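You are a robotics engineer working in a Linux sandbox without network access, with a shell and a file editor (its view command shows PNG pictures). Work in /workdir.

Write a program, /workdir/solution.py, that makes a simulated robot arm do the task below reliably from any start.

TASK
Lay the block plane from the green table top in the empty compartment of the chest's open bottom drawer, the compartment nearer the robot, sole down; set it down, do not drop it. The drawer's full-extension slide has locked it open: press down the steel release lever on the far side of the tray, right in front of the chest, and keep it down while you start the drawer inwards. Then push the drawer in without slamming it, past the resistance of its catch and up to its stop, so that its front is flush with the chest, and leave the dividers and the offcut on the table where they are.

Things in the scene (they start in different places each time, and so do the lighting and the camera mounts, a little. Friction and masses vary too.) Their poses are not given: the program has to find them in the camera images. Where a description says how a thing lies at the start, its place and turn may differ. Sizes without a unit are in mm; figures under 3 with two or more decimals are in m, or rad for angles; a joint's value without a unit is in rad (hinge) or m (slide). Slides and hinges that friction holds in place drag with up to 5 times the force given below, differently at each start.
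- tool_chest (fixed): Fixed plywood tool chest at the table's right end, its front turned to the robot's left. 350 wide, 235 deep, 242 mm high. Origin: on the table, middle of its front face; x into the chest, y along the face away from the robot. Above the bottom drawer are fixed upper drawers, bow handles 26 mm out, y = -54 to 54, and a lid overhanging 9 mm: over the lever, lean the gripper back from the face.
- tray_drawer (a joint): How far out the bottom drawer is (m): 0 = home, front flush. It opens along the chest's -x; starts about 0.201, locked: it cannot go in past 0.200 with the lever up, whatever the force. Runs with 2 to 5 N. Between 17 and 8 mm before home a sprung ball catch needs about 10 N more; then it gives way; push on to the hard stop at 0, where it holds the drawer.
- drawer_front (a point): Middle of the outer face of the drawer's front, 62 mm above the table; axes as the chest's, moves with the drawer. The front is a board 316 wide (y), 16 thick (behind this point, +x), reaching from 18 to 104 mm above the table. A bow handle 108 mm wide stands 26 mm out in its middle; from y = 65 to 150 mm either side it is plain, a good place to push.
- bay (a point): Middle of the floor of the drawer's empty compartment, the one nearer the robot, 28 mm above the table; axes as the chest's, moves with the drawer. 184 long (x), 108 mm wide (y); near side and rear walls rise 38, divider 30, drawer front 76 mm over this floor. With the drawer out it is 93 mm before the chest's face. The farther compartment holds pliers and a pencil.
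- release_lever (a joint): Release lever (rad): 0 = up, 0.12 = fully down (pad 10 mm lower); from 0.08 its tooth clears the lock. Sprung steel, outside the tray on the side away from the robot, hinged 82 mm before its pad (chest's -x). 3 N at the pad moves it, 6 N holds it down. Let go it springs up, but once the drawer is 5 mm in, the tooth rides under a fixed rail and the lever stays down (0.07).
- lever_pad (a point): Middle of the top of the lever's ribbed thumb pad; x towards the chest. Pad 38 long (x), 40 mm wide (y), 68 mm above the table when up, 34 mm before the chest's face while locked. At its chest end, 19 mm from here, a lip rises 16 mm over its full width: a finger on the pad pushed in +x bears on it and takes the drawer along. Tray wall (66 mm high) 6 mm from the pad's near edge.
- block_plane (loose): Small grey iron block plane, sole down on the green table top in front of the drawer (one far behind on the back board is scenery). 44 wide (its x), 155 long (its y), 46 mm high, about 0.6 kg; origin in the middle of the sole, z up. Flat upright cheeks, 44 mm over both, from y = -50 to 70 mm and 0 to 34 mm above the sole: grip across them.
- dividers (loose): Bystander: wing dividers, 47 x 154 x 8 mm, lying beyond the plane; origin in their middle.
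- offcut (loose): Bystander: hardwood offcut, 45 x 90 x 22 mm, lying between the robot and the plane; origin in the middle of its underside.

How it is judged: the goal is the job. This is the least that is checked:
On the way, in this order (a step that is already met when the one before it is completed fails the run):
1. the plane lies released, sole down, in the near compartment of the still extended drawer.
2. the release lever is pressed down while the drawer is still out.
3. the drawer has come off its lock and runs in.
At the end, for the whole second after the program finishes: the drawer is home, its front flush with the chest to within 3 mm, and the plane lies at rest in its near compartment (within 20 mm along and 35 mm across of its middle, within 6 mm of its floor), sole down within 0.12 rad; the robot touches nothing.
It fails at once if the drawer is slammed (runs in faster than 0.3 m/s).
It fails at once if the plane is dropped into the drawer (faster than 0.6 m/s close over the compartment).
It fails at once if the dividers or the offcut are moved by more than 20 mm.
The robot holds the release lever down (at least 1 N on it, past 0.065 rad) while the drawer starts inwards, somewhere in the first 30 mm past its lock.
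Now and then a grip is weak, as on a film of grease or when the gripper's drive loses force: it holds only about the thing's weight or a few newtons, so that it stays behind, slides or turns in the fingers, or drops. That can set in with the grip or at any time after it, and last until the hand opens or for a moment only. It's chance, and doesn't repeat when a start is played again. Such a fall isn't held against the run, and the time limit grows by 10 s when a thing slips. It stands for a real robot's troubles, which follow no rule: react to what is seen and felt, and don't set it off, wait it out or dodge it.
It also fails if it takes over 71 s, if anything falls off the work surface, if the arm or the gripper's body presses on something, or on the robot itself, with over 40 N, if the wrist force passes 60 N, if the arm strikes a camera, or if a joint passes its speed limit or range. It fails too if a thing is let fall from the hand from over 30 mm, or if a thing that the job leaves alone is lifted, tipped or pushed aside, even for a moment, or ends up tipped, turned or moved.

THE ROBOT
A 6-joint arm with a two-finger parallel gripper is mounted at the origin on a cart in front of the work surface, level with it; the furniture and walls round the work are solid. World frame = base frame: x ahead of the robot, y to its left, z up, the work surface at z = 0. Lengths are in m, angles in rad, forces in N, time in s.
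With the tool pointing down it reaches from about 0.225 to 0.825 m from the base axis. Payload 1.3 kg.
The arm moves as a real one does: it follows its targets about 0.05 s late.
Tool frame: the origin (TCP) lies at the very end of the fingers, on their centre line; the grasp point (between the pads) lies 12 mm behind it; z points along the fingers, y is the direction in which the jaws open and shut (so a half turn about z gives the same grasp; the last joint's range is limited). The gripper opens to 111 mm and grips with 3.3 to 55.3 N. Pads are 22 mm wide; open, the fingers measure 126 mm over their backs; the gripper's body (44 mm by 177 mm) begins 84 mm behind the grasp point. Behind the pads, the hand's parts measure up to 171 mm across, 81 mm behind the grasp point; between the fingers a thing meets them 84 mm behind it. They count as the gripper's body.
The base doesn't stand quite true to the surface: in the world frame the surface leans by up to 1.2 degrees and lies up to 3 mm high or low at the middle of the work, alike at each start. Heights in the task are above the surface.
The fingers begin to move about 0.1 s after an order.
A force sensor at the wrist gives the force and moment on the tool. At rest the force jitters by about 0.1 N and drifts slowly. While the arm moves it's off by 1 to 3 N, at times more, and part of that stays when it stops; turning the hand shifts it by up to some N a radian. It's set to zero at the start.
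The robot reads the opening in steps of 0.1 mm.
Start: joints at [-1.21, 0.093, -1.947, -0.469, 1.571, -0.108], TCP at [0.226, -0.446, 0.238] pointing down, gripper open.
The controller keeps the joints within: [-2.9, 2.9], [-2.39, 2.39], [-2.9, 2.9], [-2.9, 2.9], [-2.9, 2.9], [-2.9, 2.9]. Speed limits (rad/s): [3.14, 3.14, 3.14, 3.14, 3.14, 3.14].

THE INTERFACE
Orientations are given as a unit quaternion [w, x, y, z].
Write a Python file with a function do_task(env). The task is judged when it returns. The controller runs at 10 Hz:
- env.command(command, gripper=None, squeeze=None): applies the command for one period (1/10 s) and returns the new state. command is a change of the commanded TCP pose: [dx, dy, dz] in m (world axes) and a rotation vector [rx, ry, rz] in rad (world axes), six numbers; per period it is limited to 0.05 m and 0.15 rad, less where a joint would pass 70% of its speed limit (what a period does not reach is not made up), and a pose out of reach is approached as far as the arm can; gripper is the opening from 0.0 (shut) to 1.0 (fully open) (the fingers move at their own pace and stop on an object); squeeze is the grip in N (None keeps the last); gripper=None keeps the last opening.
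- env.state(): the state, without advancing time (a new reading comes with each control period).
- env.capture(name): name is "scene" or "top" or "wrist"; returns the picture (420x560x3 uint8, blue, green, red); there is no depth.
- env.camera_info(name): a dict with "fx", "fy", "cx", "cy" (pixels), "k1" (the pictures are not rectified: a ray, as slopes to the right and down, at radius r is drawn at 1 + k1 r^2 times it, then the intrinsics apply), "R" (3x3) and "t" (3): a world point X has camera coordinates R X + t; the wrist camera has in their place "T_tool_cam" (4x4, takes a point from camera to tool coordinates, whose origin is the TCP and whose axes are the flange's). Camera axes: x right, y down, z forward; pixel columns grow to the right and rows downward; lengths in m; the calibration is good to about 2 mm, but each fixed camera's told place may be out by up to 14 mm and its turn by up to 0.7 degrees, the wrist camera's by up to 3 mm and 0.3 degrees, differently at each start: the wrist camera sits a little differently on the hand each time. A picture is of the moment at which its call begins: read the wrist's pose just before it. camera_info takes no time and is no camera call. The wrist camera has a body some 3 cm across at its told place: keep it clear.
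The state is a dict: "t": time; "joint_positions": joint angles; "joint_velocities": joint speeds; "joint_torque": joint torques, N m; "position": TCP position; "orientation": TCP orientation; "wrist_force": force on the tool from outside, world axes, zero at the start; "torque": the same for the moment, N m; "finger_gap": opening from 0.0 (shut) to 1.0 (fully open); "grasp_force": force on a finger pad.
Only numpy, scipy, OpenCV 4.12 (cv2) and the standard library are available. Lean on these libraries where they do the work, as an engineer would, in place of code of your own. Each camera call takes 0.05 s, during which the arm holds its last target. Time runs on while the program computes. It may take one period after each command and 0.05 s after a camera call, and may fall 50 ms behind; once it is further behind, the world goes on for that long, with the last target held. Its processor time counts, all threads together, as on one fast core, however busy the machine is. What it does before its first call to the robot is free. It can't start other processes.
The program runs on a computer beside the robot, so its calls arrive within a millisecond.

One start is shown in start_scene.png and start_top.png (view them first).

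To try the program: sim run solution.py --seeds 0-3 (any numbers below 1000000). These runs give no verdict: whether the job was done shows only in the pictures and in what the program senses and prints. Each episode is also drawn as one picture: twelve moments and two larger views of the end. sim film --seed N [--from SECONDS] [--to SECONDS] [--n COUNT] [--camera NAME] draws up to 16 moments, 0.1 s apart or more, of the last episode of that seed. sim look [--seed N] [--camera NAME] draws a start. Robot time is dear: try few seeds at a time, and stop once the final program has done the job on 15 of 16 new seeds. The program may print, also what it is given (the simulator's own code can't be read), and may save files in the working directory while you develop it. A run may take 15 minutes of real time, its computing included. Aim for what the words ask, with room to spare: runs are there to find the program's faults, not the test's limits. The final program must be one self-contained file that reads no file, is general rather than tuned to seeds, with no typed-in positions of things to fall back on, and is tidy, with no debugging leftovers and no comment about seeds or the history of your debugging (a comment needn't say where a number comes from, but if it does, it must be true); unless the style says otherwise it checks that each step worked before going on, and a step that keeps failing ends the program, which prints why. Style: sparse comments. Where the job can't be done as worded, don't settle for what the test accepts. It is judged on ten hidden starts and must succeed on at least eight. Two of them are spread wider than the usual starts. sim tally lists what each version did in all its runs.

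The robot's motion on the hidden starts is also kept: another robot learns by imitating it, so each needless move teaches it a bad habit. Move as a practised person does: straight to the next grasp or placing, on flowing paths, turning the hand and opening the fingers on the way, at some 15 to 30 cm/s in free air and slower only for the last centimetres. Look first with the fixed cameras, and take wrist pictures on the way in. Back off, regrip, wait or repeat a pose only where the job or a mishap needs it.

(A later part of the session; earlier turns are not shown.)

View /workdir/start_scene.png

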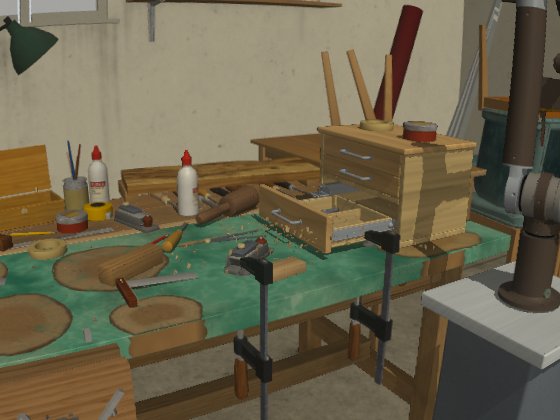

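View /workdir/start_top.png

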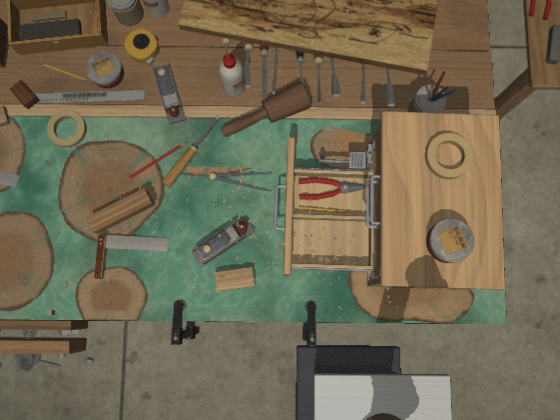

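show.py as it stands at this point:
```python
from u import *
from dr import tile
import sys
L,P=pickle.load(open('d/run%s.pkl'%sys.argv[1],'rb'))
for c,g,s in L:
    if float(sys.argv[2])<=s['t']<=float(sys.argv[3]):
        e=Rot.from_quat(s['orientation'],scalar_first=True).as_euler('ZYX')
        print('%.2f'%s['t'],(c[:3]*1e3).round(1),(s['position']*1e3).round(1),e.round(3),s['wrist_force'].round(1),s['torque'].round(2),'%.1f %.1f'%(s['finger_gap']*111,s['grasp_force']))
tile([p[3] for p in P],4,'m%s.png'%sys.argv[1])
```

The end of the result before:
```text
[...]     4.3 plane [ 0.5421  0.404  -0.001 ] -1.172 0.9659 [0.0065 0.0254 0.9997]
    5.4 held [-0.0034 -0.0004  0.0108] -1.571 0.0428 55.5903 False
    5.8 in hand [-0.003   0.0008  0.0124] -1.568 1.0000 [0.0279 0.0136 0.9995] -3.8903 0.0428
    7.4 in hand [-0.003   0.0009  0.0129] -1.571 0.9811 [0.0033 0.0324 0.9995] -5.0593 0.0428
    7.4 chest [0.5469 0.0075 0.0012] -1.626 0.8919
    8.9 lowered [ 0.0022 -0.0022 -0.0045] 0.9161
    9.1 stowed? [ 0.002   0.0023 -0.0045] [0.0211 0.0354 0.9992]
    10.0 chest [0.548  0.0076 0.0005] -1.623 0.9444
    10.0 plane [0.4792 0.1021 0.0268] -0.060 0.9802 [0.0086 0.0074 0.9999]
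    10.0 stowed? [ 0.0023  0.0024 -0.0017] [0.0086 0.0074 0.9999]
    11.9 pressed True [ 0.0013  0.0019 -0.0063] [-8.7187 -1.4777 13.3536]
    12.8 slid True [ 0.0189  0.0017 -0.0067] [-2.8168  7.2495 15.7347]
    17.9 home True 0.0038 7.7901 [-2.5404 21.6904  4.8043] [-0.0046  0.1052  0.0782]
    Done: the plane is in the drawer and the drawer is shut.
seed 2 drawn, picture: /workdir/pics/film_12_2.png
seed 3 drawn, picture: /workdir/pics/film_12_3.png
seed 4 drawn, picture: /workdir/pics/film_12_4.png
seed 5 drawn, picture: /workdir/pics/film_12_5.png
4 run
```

```bash
cd /workdir; python3 show.py 3 4.2 19; sim film --seed 3 --from 11.2 --to 14.5 --n 12 --camera wrist; cp $(ls -t pics/*|head -1) f.png
```

View /workdir/m3.png

View /workdir/f.png

```text
4.21 [ -0.2  -0.1 -12. ] [551.3 347.8  89.1] [ 0.286 -0.02   3.141] [0.1 0.7 1.2] [ 0.06 -0.05  0.01] 70.0 0.0
4.31 [ -0.4  -0.1 -12.3] [550.  346.2  74.7] [ 0.284 -0.014  3.14 ] [-1.2 -0.2 -1. ] [ 0.02  0.05 -0.  ] 70.0 0.0
4.41 [ -0.5   0.2 -12.4] [550.1 344.5  61.6] [ 0.285 -0.014  3.133] [-0.5 -0.6 -0.6] [-0.09 -0.05  0.01] 70.0 0.0
4.51 [ -0.5   0.3 -12.3] [547.8 347.9  48.9] [ 0.285 -0.01  -3.139] [-1.4  0.6 -1. ] [0.04 0.03 0.01] 70.0 0.0
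4.61 [ -0.3  -0.1 -12.2] [546.5 349.2  36.4] [ 0.285 -0.008 -3.136] [-1.2  0.4 -0.6] [0.03 0.02 0.01] 70.0 0.0
4.71 [-0.2 -0.1 -8. ] [545.5 348.9  25.5] [ 0.285 -0.005 -3.138] [-1.3  0.3 -1.3] [0.02 0.04 0.01] 70.0 0.0
4.81 [ 0. -0. -1.] [545.4 348.4  21.2] [ 0.285 -0.005 -3.14 ] [-1.7  0.1 -1.5] [0.01 0.04 0.  ] 70.0 0.0
4.91 [ 0.1  0.  -0.2] [546.3 348.6  22. ] [ 0.285 -0.008 -3.141] [-1.4  0.6 -0.5] [ 0.04  0.   -0.  ] 70.0 0.0
5.01 [0. 0. 0.] [546.2 348.5  21.8] [ 0.284 -0.008  3.142] [-1.4  0.1 -0.7] [0.03 0.03 0.  ] 60.2 0.0
5.11 [0. 0. 0.] [545.9 348.4  21.5] [ 0.284 -0.007  3.141] [-1.5 -0.3 -1. ] [0.02 0.03 0.  ] 45.1 0.0
5.21 [0. 0. 0.] [545.9 348.6  21.5] [ 0.284 -0.007 -3.141] [-1.3  0.5 -2. ] [ 0.06 -0.03  0.01] 42.7 50.0
5.31 [0. 0. 0.] [545.9 348.6  21.5] [ 0.284 -0.007 -3.141] [-1.2  0.5 -1.9] [ 0.06 -0.02  0.01] 42.7 50.0
5.41 [0. 0. 8.] [545.  348.   21.5] [ 0.284 -0.002  3.142] [ 0.7  1.2 -2.5] [ 0.28 -0.44 -0.  ] 42.7 50.0
5.51 [ 0.  0. 16.] [539.1 344.7  25.5] [0.284 0.02  3.135] [-3.1 -0.9 -8.9] [-0.08  0.23  0.  ] 42.7 50.0
5.61 [ 0.  0. 24.] [537.3 343.5  42.5] [0.284 0.028 3.133] [-2.  -0.6 -8. ] [-0.03  0.14 -0.  ] 42.7 50.0
5.71 [ 0.  0. 28.] [539.5 344.3  70.4] [0.284 0.022 3.133] [-2.   1.3 -5.3] [ 0.06 -0.03  0.  ] 42.7 50.0
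5.86 [ 0.   0.  25.2] [540.4 344.7  98.6] [0.283 0.021 3.134] [-3.2 -1.1 -8.8] [-0.1   0.3  -0.01] 42.7 50.0
5.96 [-2.7 -3.7 21.1] [538.1 343.6 120.1] [0.296 0.021 3.131] [-1.2  0.4 -6.5] [0.04 0.   0.01] 42.7 50.0
6.06 [-5.4 -7.3 16.8] [535.  342.5 143.3] [ 0.336  0.014 -3.141] [-2.  -0.4 -4.9] [ 0.06 -0.03 -0.  ] 42.7 50.0
6.16 [ -7.9 -10.8  12.1] [529.6 336.7 160.2] [ 0.401  0.011 -3.138] [-1.3 -0.4 -5.9] [ 0.08 -0.07  0.01] 42.7 50.0
6.26 [-10.4 -14.1   7. ] [520.7 326.2 171.8] [ 0.488  0.009 -3.136] [-1.5  2.1 -5.1] [ 0.07 -0.05  0.  ] 42.7 50.0
6.36 [-12.7 -17.3   1.7] [507.5 310.9 175.3] [ 0.596  0.017 -3.134] [-1.1  1.6 -6.1] [ 0.06 -0.05  0.01] 42.7 50.0
6.46 [-14.8 -20.1  -3.7] [492.9 292.4 173.7] [ 0.722  0.023 -3.129] [-1.2 -0.  -6. ] [ 0.13 -0.02  0.  ] 42.7 50.0
6.56 [-14.8 -20.1  -3.7] [478.4 270.2 169.6] [ 0.859  0.031 -3.131] [-1.8  0.1 -6.6] [ 0.04 -0.01  0.01] 42.7 50.0
6.66 [-14.8 -20.1  -3.7] [465.  247.9 166.5] [ 0.996  0.036 -3.133] [-1.6  1.4 -7.2] [ 0.04 -0.04  0.01] 42.7 50.0
6.76 [-14.8 -20.1  -3.7] [451.5 225.9 163.5] [ 1.126  0.039 -3.131] [-0.8  0.7 -6.2] [ 0.06 -0.04  0.01] 42.7 50.0
6.86 [-14.8 -20.1  -3.7] [437.5 203.9 160.3] [ 1.256  0.047 -3.133] [-1.6 -0.3 -7.2] [-0.06 -0.07  0.02] 42.7 50.0
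6.96 [-13.1 -17.9  -3.3] [423.3 185.2 157.1] [ 1.383  0.049 -3.129] [-1.6 -0.1 -6.6] [ 0.03 -0.01  0.01] 42.7 50.0
7.06 [-10.  -13.6  -2.5] [411.8 169.7 154.4] [ 1.486  0.051 -3.128] [-1.3 -1.2 -6.5] [ 0.03 -0.01  0.02] 42.7 50.0
7.16 [-6.9 -9.4 -1.7] [403.6 158.2 152.7] [ 1.559  0.054 -3.127] [-1.8 -1.7 -7.2] [ 0.03 -0.02  0.02] 42.7 50.0
7.31 [-4.2 -6.2 -6. ] [399.5 154.5 150.8] [ 1.604  0.034 -3.132] [-1.1 -0.1 -5.2] [ 0.33 -0.1   0.  ] 42.7 50.0
7.41 [-1.3 -2.5 -9.2] [395.4 149.6 144.1] [ 1.635  0.036 -3.134] [-3.2 -1.7 -6.9] [-0.04  0.21  0.01] 42.7 50.0
7.51 [  1.8   1.4 -11. ] [397.4 148.6 136.1] [ 1.634  0.02  -3.141] [-0.5 -1.1 -6.4] [ 0.04 -0.08  0.02] 42.7 50.0
7.61 [  3.2   0.5 -14.6] [400.7 149.6 123.6] [ 1.622  0.002 -3.141] [-1.5 -0.7 -6. ] [ 0.05 -0.09  0.02] 42.7 50.0
7.71 [  3.2   0.5 -14.6] [403.8 148.5 108.5] [ 1.618  0.007 -3.141] [-2.  -1.3 -6.6] [0.   0.03 0.01] 42.7 50.0
7.81 [  3.2   0.5 -14.6] [407.6 148.5  93.9] [1.613 0.006 3.141] [-2.  -2.7 -6. ] [-0.04 -0.02  0.02] 42.7 50.0
7.91 [  3.2   0.5 -14.6] [410.9 149.6  79.3] [1.61  0.001 3.141] [-2.4 -1.1 -6. ] [0.01 0.01 0.01] 42.7 50.0
8.01 [ 2.1  0.4 -9.5] [412.8 149.3  66.8] [ 1.606  0.002 -3.139] [-2.6 -1.9 -6.8] [-0.1   0.11  0.02] 42.7 50.0
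8.11 [ 0.   0.  -2.2] [413.7 149.8  61.3] [ 1.603 -0.001 -3.139] [-2.6 -1.7 -6.4] [-0.09  0.14  0.02] 42.7 50.0
8.21 [ 0.   0.  -2.2] [415.3 150.3  60. ] [ 1.599 -0.005  3.139] [-2.  -1.2 -6.3] [ 0.02 -0.04  0.01] 42.7 50.0
8.31 [ 0.   0.  -2.2] [414.8 149.6  57. ] [ 1.596 -0.005  3.141] [-2.1 -1.3 -6.4] [-0.05  0.03  0.01] 42.7 50.0
8.41 [ 0.   0.  -2.2] [414.8 149.5  54.4] [ 1.594 -0.006 -3.141] [-1.7 -1.5 -6.3] [-0.01  0.01  0.02] 42.7 50.0
8.51 [ 0.   0.  -2.2] [414.9 149.2  52. ] [ 1.593 -0.006 -3.141] [-1.6 -1.4 -6.4] [-0.04  0.    0.01] 42.7 50.0
8.61 [ 0.   0.  -2.2] [414.8 149.2  49.6] [ 1.592 -0.007 -3.141] [-1.6 -1.2 -6.6] [-0.02  0.01  0.01] 42.7 50.0
8.71 [ 0.   0.  -2.2] [416.  149.4  48.5] [ 1.577 -0.006  3.138] [-1.9 -0.8 -3. ] [-0.22  0.02 -0.08] 42.7 50.0
8.81 [ 0.   0.  -2.2] [417.4 149.6  48. ] [ 1.583 -0.006  3.132] [-6.1 -2.5  8.8] [-0.61  1.22 -0.03] 42.7 50.0
8.91 [0. 0. 0.] [418.3 149.9  48.1] [ 1.585 -0.007  3.129] [-6.2 -2.2 10.5] [-0.6   1.25  0.  ] 42.7 50.0
9.01 [0. 0. 0.] [416.3 151.8  46. ] [ 1.586 -0.018  3.137] [-1.9 -1.4 -1.2] [-0.    0.07  0.02] 52.5 0.0
9.11 [0. 0. 8.] [413.5 148.6  45.8] [ 1.586 -0.007 -3.135] [-2.  -1.3 -2.5] [-0.01  0.09  0.01] 60.8 0.0
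9.21 [ 0.  0. 16.] [410.5 149.1  55.6] [ 1.587 -0.009 -3.127] [-2.3 -1.  -1. ] [-0.    0.05  0.02] 61.8 0.0
9.31 [ 0.1  0.  24. ] [410.4 148.5  75.2] [ 1.587 -0.007 -3.126] [-2.8 -2.4 -0.8] [0.01 0.04 0.01] 61.9 0.0
9.41 [ 0.   0.  19.9] [412.6 148.4  98.6] [ 1.587 -0.006 -3.133] [-1.9 -1.  -0.1] [ 0.03 -0.03  0.01] 62.1 0.0
9.51 [ 5.9 -1.2 16.5] [415.2 147.7 115.9] [ 1.589  0.003 -3.131] [-1.  -1.4 -0.6] [ 0.03 -0.01  0.02] 62.1 0.0
9.61 [11.5 -2.3 12.4] [424.2 147.5 130.1] [ 1.587  0.018 -3.13 ] [-1.8 -1.3 -0.3] [ 0.03 -0.01  0.01] 52.2 0.0
9.71 [16.6 -3.3  7.5] [438.6 144.  141.6] [ 1.586  0.057 -3.134] [-2.7 -1.6 -0.3] [0.02 0.04 0.02] 37.0 0.0
9.81 [21.2 -4.3  1.9] [458.9 140.4 148.1] [ 1.586  0.108 -3.14 ] [-1.5 -0.6 -0.1] [ 0.1  -0.01  0.02] 21.3 0.0
9.91 [25.  -5.  -4.6] [482.2 135.6 146.6] [ 1.585  0.172 -3.14 ] [-1.1 -0.8  0.8] [ 0.14 -0.01  0.02] 5.7 0.0
10.06 [26.2 -6.9 -6.8] [508.1 129.4 140.3] [ 1.586  0.239 -3.139] [-0.4  1.2 -0.5] [ 0.26 -0.09  0.04] 0.5 0.0
10.16 [26.2 -6.9 -6.8] [532.8 124.1 132.7] [ 1.591  0.303 -3.136] [-2.1 -0.9 -1.6] [0.22 0.02 0.01] 0.5 0.0
10.26 [24.5 -6.5 -6.4] [558.2 117.4 125.8] [ 1.591  0.365 -3.136] [-1.6 -1.9  0.2] [0.22 0.03 0.01] 0.5 0.0
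10.36 [18.5 -4.9 -4.8] [579.2 110.9 119.6] [ 1.591  0.416 -3.135] [-2.7 -1.6 -0.8] [ 0.25  0.05 -0.  ] 0.5 0.0
10.46 [12.5 -3.3 -3.2] [594.7 104.9 115.4] [ 1.588  0.453 -3.134] [-3.1 -2.  -0.9] [0.25 0.04 0.  ] 0.5 0.0
10.56 [ 6.1 -2.4 -5.8] [604.2 103.5 111.7] [ 1.59   0.476 -3.137] [-2.  -0.4 -0.1] [ 0.3   0.03 -0.  ] 0.5 0.0
10.66 [ 0.3 -1.6 -7.8] [606.9 102.4 105.1] [ 1.594  0.487 -3.134] [-2.8 -1.3 -1.5] [ 0.31  0.08 -0.03] 0.5 0.0
10.76 [ 0.3 -1.6 -7.8] [611.2 102.  101.2] [1.59  0.49  3.136] [-1.3 -0.7 -0.4] [ 0.29 -0.    0.02] 0.5 0.0
10.86 [-0.  -1.8 -8.3] [611.3 100.2  93.1] [1.592 0.492 3.137] [-1.4 -0.6 -0.6] [0.31 0.03 0.  ] 0.5 0.0
10.96 [-0.2 -0.2 -2.8] [609.5  97.7  85.6] [ 1.593  0.495 -3.139] [-2.4 -1.2 -1.2] [ 0.33  0.07 -0.01] 0.5 0.0
11.06 [ 0.  -0.  -2.5] [610.6  97.4  84.5] [1.591 0.496 3.139] [-2.  -0.8  0.1] [0.3  0.03 0.01] 0.5 0.0
11.16 [ 0.  -0.  -2.5] [610.   97.2  81.4] [1.592 0.496 3.141] [-1.9 -1.  -0.8] [0.3  0.03 0.  ] 0.5 0.0
11.26 [ 0.  -0.  -2.5] [609.9  97.   78.9] [ 1.592  0.497 -3.142] [-1.8 -1.1 -0.5] [0.31 0.04 0.01] 0.5 0.0
11.36 [ 0.  -0.  -2.5] [609.8  97.   76.2] [ 1.592  0.497 -3.141] [-1.9 -1.  -0.4] [0.31 0.03 0.01] 0.5 0.0
11.46 [ 0.  -0.  -2.5] [610.3  96.9  75.2] [ 1.606  0.501 -3.138] [-4.9 -1.7  3. ] [-0.13  0.51 -0.27] 0.5 1.6
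11.56 [ 0.  -0.  -2.5] [610.2  96.3  72.6] [ 1.603  0.5   -3.139] [-4.5 -1.1  3.4] [-0.06  0.5  -0.23] 0.5 1.9
11.66 [ 0.  -0.  -2.5] [610.3  95.9  70.1] [ 1.6    0.503 -3.14 ] [-4.7 -1.6  4.3] [-0.18  0.56 -0.25] 0.5 2.3
11.76 [ 0.  -0.  -2.5] [610.3  95.7  67.6] [1.598 0.504 3.141] [-5.2 -1.4  4.5] [-0.2   0.63 -0.29] 0.5 2.6
11.86 [ 0.  -0.  -2.5] [610.5  95.6  66.5] [1.599 0.511 3.139] [-8.3 -2.   7.8] [-0.63  1.2  -0.59] 0.5 4.1
11.96 [ 0.  -0.  -2.5] [610.8  95.6  66.1] [1.602 0.519 3.136] [-13.3  -2.3  15.2] [-1.43  2.08 -1.07] 0.5 8.2
12.06 [-0.5 -4.   0.2] [610.8  95.7  66. ] [1.604 0.521 3.133] [-13.3  -2.3  16.8] [-1.56  2.03 -1.06] 0.5 8.8
12.16 [-0.5 -4.   0.3] [610.9  95.5  65.7] [1.606 0.513 3.131] [-15.    1.9  20.7] [-1.08  2.36 -1.2 ] 0.5 10.5
12.26 [-0.6 -4.   0.5] [610.8  95.3  65.7] [1.607 0.506 3.129] [-13.4   4.2  20.9] [-0.62  2.07 -1.03] 0.5 10.2
12.36 [-0.5 -4.   0.5] [610.7  95.2  65.6] [1.607 0.494 3.127] [-11.    4.6  20.1] [-0.46  1.66 -0.8 ] 0.5 10.0
12.46 [-0.4 -4.   0.5] [610.6  94.2  65.6] [1.608 0.486 3.126] [-8.8  6.3 17.7] [ 0.07  1.22 -0.56] 0.5 8.8
12.56 [-0.3 -4.   0.4] [610.6  90.3  65.7] [1.607 0.486 3.125] [-6.8  6.  16.6] [ 0.11  0.94 -0.43] 0.5 8.1
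12.66 [-0.2 -4.   0.3] [610.6  85.6  65.8] [1.606 0.486 3.125] [-6.4  5.4 15.9] [ 0.09  0.79 -0.36] 0.5 7.7
12.76 [-0.2 -4.   0.3] [610.7  81.6  65.8] [1.605 0.485 3.125] [-5.6  5.6 15. ] [ 0.2   0.64 -0.29] 0.5 7.4
12.86 [-0.2  8.   0. ] [610.6  78.8  66.1] [1.6   0.494 3.124] [-2.9  3.1 12.4] [-0.05  0.19 -0.07] 0.5 6.2
12.96 [-0.2  7.7  0. ] [610.   79.1  66.7] [1.579 0.511 3.117] [ 2.2 -0.9  5.9] [-0.31 -0.66  0.37] 0.5 3.3
13.06 [0.2 8.7 7.9] [609.5  79.   67. ] [1.568 0.511 3.124] [ 3.2 -1.1  3.9] [ 0.01 -0.84  0.43] 0.5 2.5
13.16 [ 0.5  8.9 15.9] [604.5  87.5  71.2] [ 1.577  0.5   -3.133] [-1.5 -3.9 -0.2] [0.03 0.01 0.03] 0.5 0.0
13.26 [ 0.9  7.2 23.7] [600.3 100.2  84.5] [ 1.592  0.497 -3.115] [-3.2 -3.  -2.4] [0.23 0.03 0.  ] 0.5 0.0
13.36 [ 0.7  5.3 18.2] [604.1 111.  109.3] [ 1.592  0.495 -3.129] [-1.5 -0.5  1.9] [ 0.3  -0.01  0.03] 0.5 0.0
13.46 [-0.2 11.4 13.8] [605.  113.4 124.3] [ 1.582  0.5   -3.126] [-0.9 -1.3 -0.2] [0.29 0.   0.02] 0.5 0.0
13.56 [-1.  17.1  9.1] [605.3 125.5 135.5] [ 1.578  0.517 -3.126] [-2.  -2.1 -1.7] [ 0.28 -0.02  0.02] 0.5 0.0
13.66 [-1.9 22.5  3.7] [603.3 146.3 144.5] [ 1.578  0.542 -3.13 ] [-2.2 -2.2 -0.2] [ 0.27  0.04 -0.01] 0.5 0.0
13.76 [-2.8 27.3 -2.2] [603.3 171.7 149.6] [1.571 0.575 3.141] [-1.6 -2.4  1.7] [ 0.29 -0.03  0.04] 0.5 0.0
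13.86 [-2.9 27.7 -3. ] [598.6 200.  145. ] [ 1.577  0.616 -3.135] [-2.4 -2.  -0.8] [ 0.39  0.02 -0.  ] 0.5 0.0
13.96 [-2.9 27.7 -3. ] [596.1 227.7 142.1] [ 1.577  0.657 -3.136] [-2.4 -0.9  0. ] [0.39 0.01 0.02] 0.5 0.0
14.06 [-2.2 21.5 -2.3] [592.4 254.4 139.1] [ 1.582  0.692 -3.135] [-4.  -0.6  0.1] [ 0.43  0.03 -0.  ] 0.5 0.0
14.16 [-1.6 15.2 -1.6] [587.8 277.7 136.7] [ 1.591  0.717 -3.133] [-3.9  0.8 -0.3] [ 0.55  0.11 -0.07] 0.5 0.0
14.26 [-1.1 11.3 -8.5] [588.8 288.8 133.4] [1.584 0.738 3.142] [-1.8 -0.8  0.2] [0.39 0.01 0.01] 0.5 0.0
14.36 [ -0.7   6.  -14.2] [588.2 296.1 121.9] [ 1.589  0.753 -3.137] [-1.9 -1.  -0.2] [ 0.43  0.04 -0.01] 0.5 0.0
14.46 [  0.   -1.  -17.1] [588.3 300.6 108. ] [ 1.596  0.759 -3.136] [-1.8  0.7 -0.5] [0.5  0.02 0.  ] 0.5 0.0
14.56 [  0.6  -6.5 -13.3] [590.6 297.1  95.4] [1.588 0.753 3.138] [-1.9 -1.3 -0.7] [ 0.44  0.05 -0.01] 0.5 0.0
14.66 [ 0.3 -7.  -5.5] [589.8 290.4  85. ] [ 1.593  0.75  -3.14 ] [-2.5 -1.5 -1.3] [ 0.46  0.08 -0.04] 0.5 0.0
14.76 [ 0.3 -7.6 -2.7] [591.  283.3  79.5] [ 1.595  0.748 -3.14 ] [-1.7  0.2  0.1] [0.43 0.03 0.01] 0.5 0.0
14.86 [ 0.2 -6.2  0.1] [589.7 273.7  73.7] [ 1.604  0.753 -3.125] [-2.6 -1.8 -1.5] [ 0.48  0.06 -0.02] 0.5 0.0
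14.96 [ 0.1 -6.  -0.1] [592.8 265.4  77.2] [ 1.595  0.751 -3.135] [-1.7 -0.3 -0.4] [0.43 0.03 0.  ] 0.5 0.0
15.06 [ 0.1 -6.  -0. ] [594.5 257.2  79.5] [ 1.588  0.747 -3.138] [-1.4  2.   0.7] [ 0.74 -0.07  0.11] 0.5 2.5
15.16 [ 0.1 -6.   0. ] [592.6 257.3  80.9] [ 1.609  0.747 -3.134] [ 0.6  0.9 -0.6] [ 0.82 -0.22  0.27] 0.5 0.9
15.26 [ 0.2 -6.  -0. ] [590.5 257.   81.3] [ 1.61   0.736 -3.134] [-0.4  6.8 -2. ] [ 1.81 -0.18  0.25] 0.5 4.0
15.36 [ 0.2 -6.  -0.1] [590.4 253.7  81.4] [ 1.612  0.734 -3.136] [ 1.5  7.8 -2.4] [ 1.92 -0.42  0.51] 0.5 4.1
15.46 [ 0.3 -6.  -0.1] [590.6 247.1  81.4] [ 1.612  0.735 -3.135] [ 0.1  6.4 -2. ] [ 1.71 -0.25  0.32] 0.5 3.7
15.56 [  0.3 -10.   -0.1] [590.8 240.2  81.4] [ 1.612  0.732 -3.135] [ 0.6  8.  -1.7] [ 1.89 -0.26  0.34] 0.5 4.3
15.66 [  0.4 -14.   -0.1] [591.  229.9  81.4] [ 1.613  0.729 -3.136] [ 1.1  9.1 -1.1] [ 1.99 -0.25  0.34] 0.5 4.7
15.76 [  0.4 -15.   -0.1] [591.3 214.7  81.4] [ 1.614  0.731 -3.135] [-1.2  7.4 -0.8] [ 1.67 -0.04  0.11] 0.5 4.2
15.86 [  0.3 -15.   -0. ] [591.7 198.8  81.4] [ 1.613  0.732 -3.134] [-2.9  6.8 -0.2] [ 1.45  0.14 -0.07] 0.5 4.0
15.96 [  0.2 -15.   -0. ] [592.1 184.   81.4] [1.6   0.731 3.14 ] [-2.4  7.   0.4] [ 1.47  0.17 -0.1 ] 0.5 4.1
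16.06 [  0.3 -15.    0. ] [592.5 169.3  81.4] [1.595 0.731 3.136] [-4.1  7.3  0.3] [ 1.42  0.23 -0.18] 0.5 4.2
16.16 [  0.2 -15.    0. ] [592.8 154.3  81.4] [1.595 0.731 3.137] [-3.7  7.7  1. ] [ 1.35  0.32 -0.25] 0.5 4.1
16.26 [  0.2 -15.    0. ] [593.1 139.3  81.4] [1.596 0.731 3.137] [-4.   7.4  2.5] [ 1.29  0.4  -0.32] 0.5 4.1
16.36 [  0.1 -11.4   0.1] [593.4 124.9  81.5] [1.596 0.734 3.138] [-4.7  5.2  1.7] [ 1.12  0.42 -0.36] 0.5 3.5
16.46 [ 0.  -7.8  0.1] [593.7 114.2  81.5] [1.595 0.735 3.138] [-4.7  5.1  1.7] [ 1.04  0.43 -0.36] 0.5 3.3
16.56 [-0.  -5.1  0.1] [593.8 108.   81.5] [1.595 0.735 3.138] [-4.2  5.6  1.5] [ 1.11  0.4  -0.34] 0.5 3.4
16.66 [-0.  -4.   0.1] [593.9 104.2  81.5] [1.595 0.733 3.137] [-4.1  6.2  1.6] [ 1.2   0.35 -0.29] 0.5 3.6
16.76 [-0.  -4.   0.1] [593.9 100.8  81.5] [1.595 0.732 3.137] [-3.4  6.4  1.2] [ 1.27  0.31 -0.24] 0.5 3.8
16.86 [-0.  -4.   0.1] [594.   96.9  81.6] [1.596 0.732 3.137] [-3.5  6.7  0.9] [ 1.28  0.29 -0.22] 0.5 3.7
16.96 [-0. -4.  0.] [594.   92.9  81.6] [1.596 0.732 3.137] [-3.3  6.7  1.4] [ 1.27  0.28 -0.21] 0.5 3.7
17.06 [ 0.  -4.   0.1] [594.1  89.2  81.5] [1.595 0.731 3.137] [-3.9  8.4  2.9] [ 1.32  0.35 -0.29] 0.5 5.1
17.16 [-0.  -4.   0.1] [594.1  89.1  81.6] [1.597 0.724 3.135] [-3.5 11.4  1.9] [ 1.83  0.31 -0.22] 0.5 6.1
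17.26 [-0.  -4.   0.1] [594.1  88.7  81.7] [1.6   0.718 3.134] [-3.4 13.5  1.6] [ 2.19  0.29 -0.17] 0.5 7.2
17.36 [ 0.  -4.   0.1] [594.1  85.1  81.7] [1.601 0.719 3.134] [-2.9 11.6  1.2] [ 2.04  0.21 -0.11] 0.5 6.3
17.46 [ 0.  -4.   0.1] [594.3  77.4  81.7] [1.6   0.727 3.136] [-2.3  7.4 -0.5] [ 1.61  0.12 -0.03] 0.5 4.2
17.56 [ 0.1 -4.  -0. ] [594.5  71.9  81.8] [1.597 0.726 3.135] [-3.5  8.9  0.7] [ 1.78  0.24 -0.16] 0.5 5.0
17.66 [-0. -4.  0.] [594.5  71.7  81.7] [1.599 0.72  3.134] [-4.5 13.2  2.8] [ 2.09  0.45 -0.34] 0.5 7.3
17.76 [-0.1 -4.   0.1] [594.4  71.6  81.7] [1.602 0.714 3.133] [-4.3 16.5  3.3] [ 2.44  0.46 -0.32] 0.5 8.7
17.86 [-0.  -4.   0.2] [594.4  71.6  81.8] [1.605 0.708 3.131] [-5.1 19.3  3.9] [ 2.79  0.51 -0.33] 0.5 10.1
17.96 [-0.2  8.   0. ] [594.3  71.6  81.9] [1.602 0.708 3.129] [-0.7 18.1  1.7] [ 2.98 -0.13  0.27] 0.5 9.6
18.06 [-0.3 12.8  0. ] [593.7  71.9  82.2] [ 1.614  0.722 -3.137] [ 5.3  7.4 -6.5] [ 2.48 -0.95  1.02] 0.5 4.2
18.16 [-0.1  6.4  0. ] [592.3  72.1  83.9] [ 1.61   0.74  -3.133] [-0.3  0.8 -2.3] [ 1.02 -0.15  0.2 ] 0.5 1.1
18.26 [ 0.1 13.   4.5] [593.1  73.6  86.7] [ 1.6    0.751 -3.133] [-1.4 -0.3 -1.3] [ 0.48  0.04 -0.01] 0.5 0.0
18.36 [ 0.2 14.   5.4] [594.7  81.2  90.7] [ 1.592  0.755 -3.132] [-1.5 -1.3 -0.5] [0.4  0.02 0.01] 0.5 0.0
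18.46 [0.1 8.2 3.2] [594.2  97.2  93.7] [ 1.602  0.754 -3.131] [-1.7 -0.3 -0.3] [0.44 0.03 0.  ] 0.5 0.0
18.56 [0.  1.5 0.6] [594.1 105.2  95.2] [ 1.603  0.752 -3.133] [-1.8  0.1 -0.5] [ 0.48  0.05 -0.01] 0.5 0.0
18.66 [0. 0. 0.] [595.4 102.3  95.9] [ 1.594  0.752 -3.135] [-1.9 -0.5 -0.4] [ 0.44  0.03 -0.  ] 0.5 0.0
picture: /workdir/pics/part_0_3.png
```

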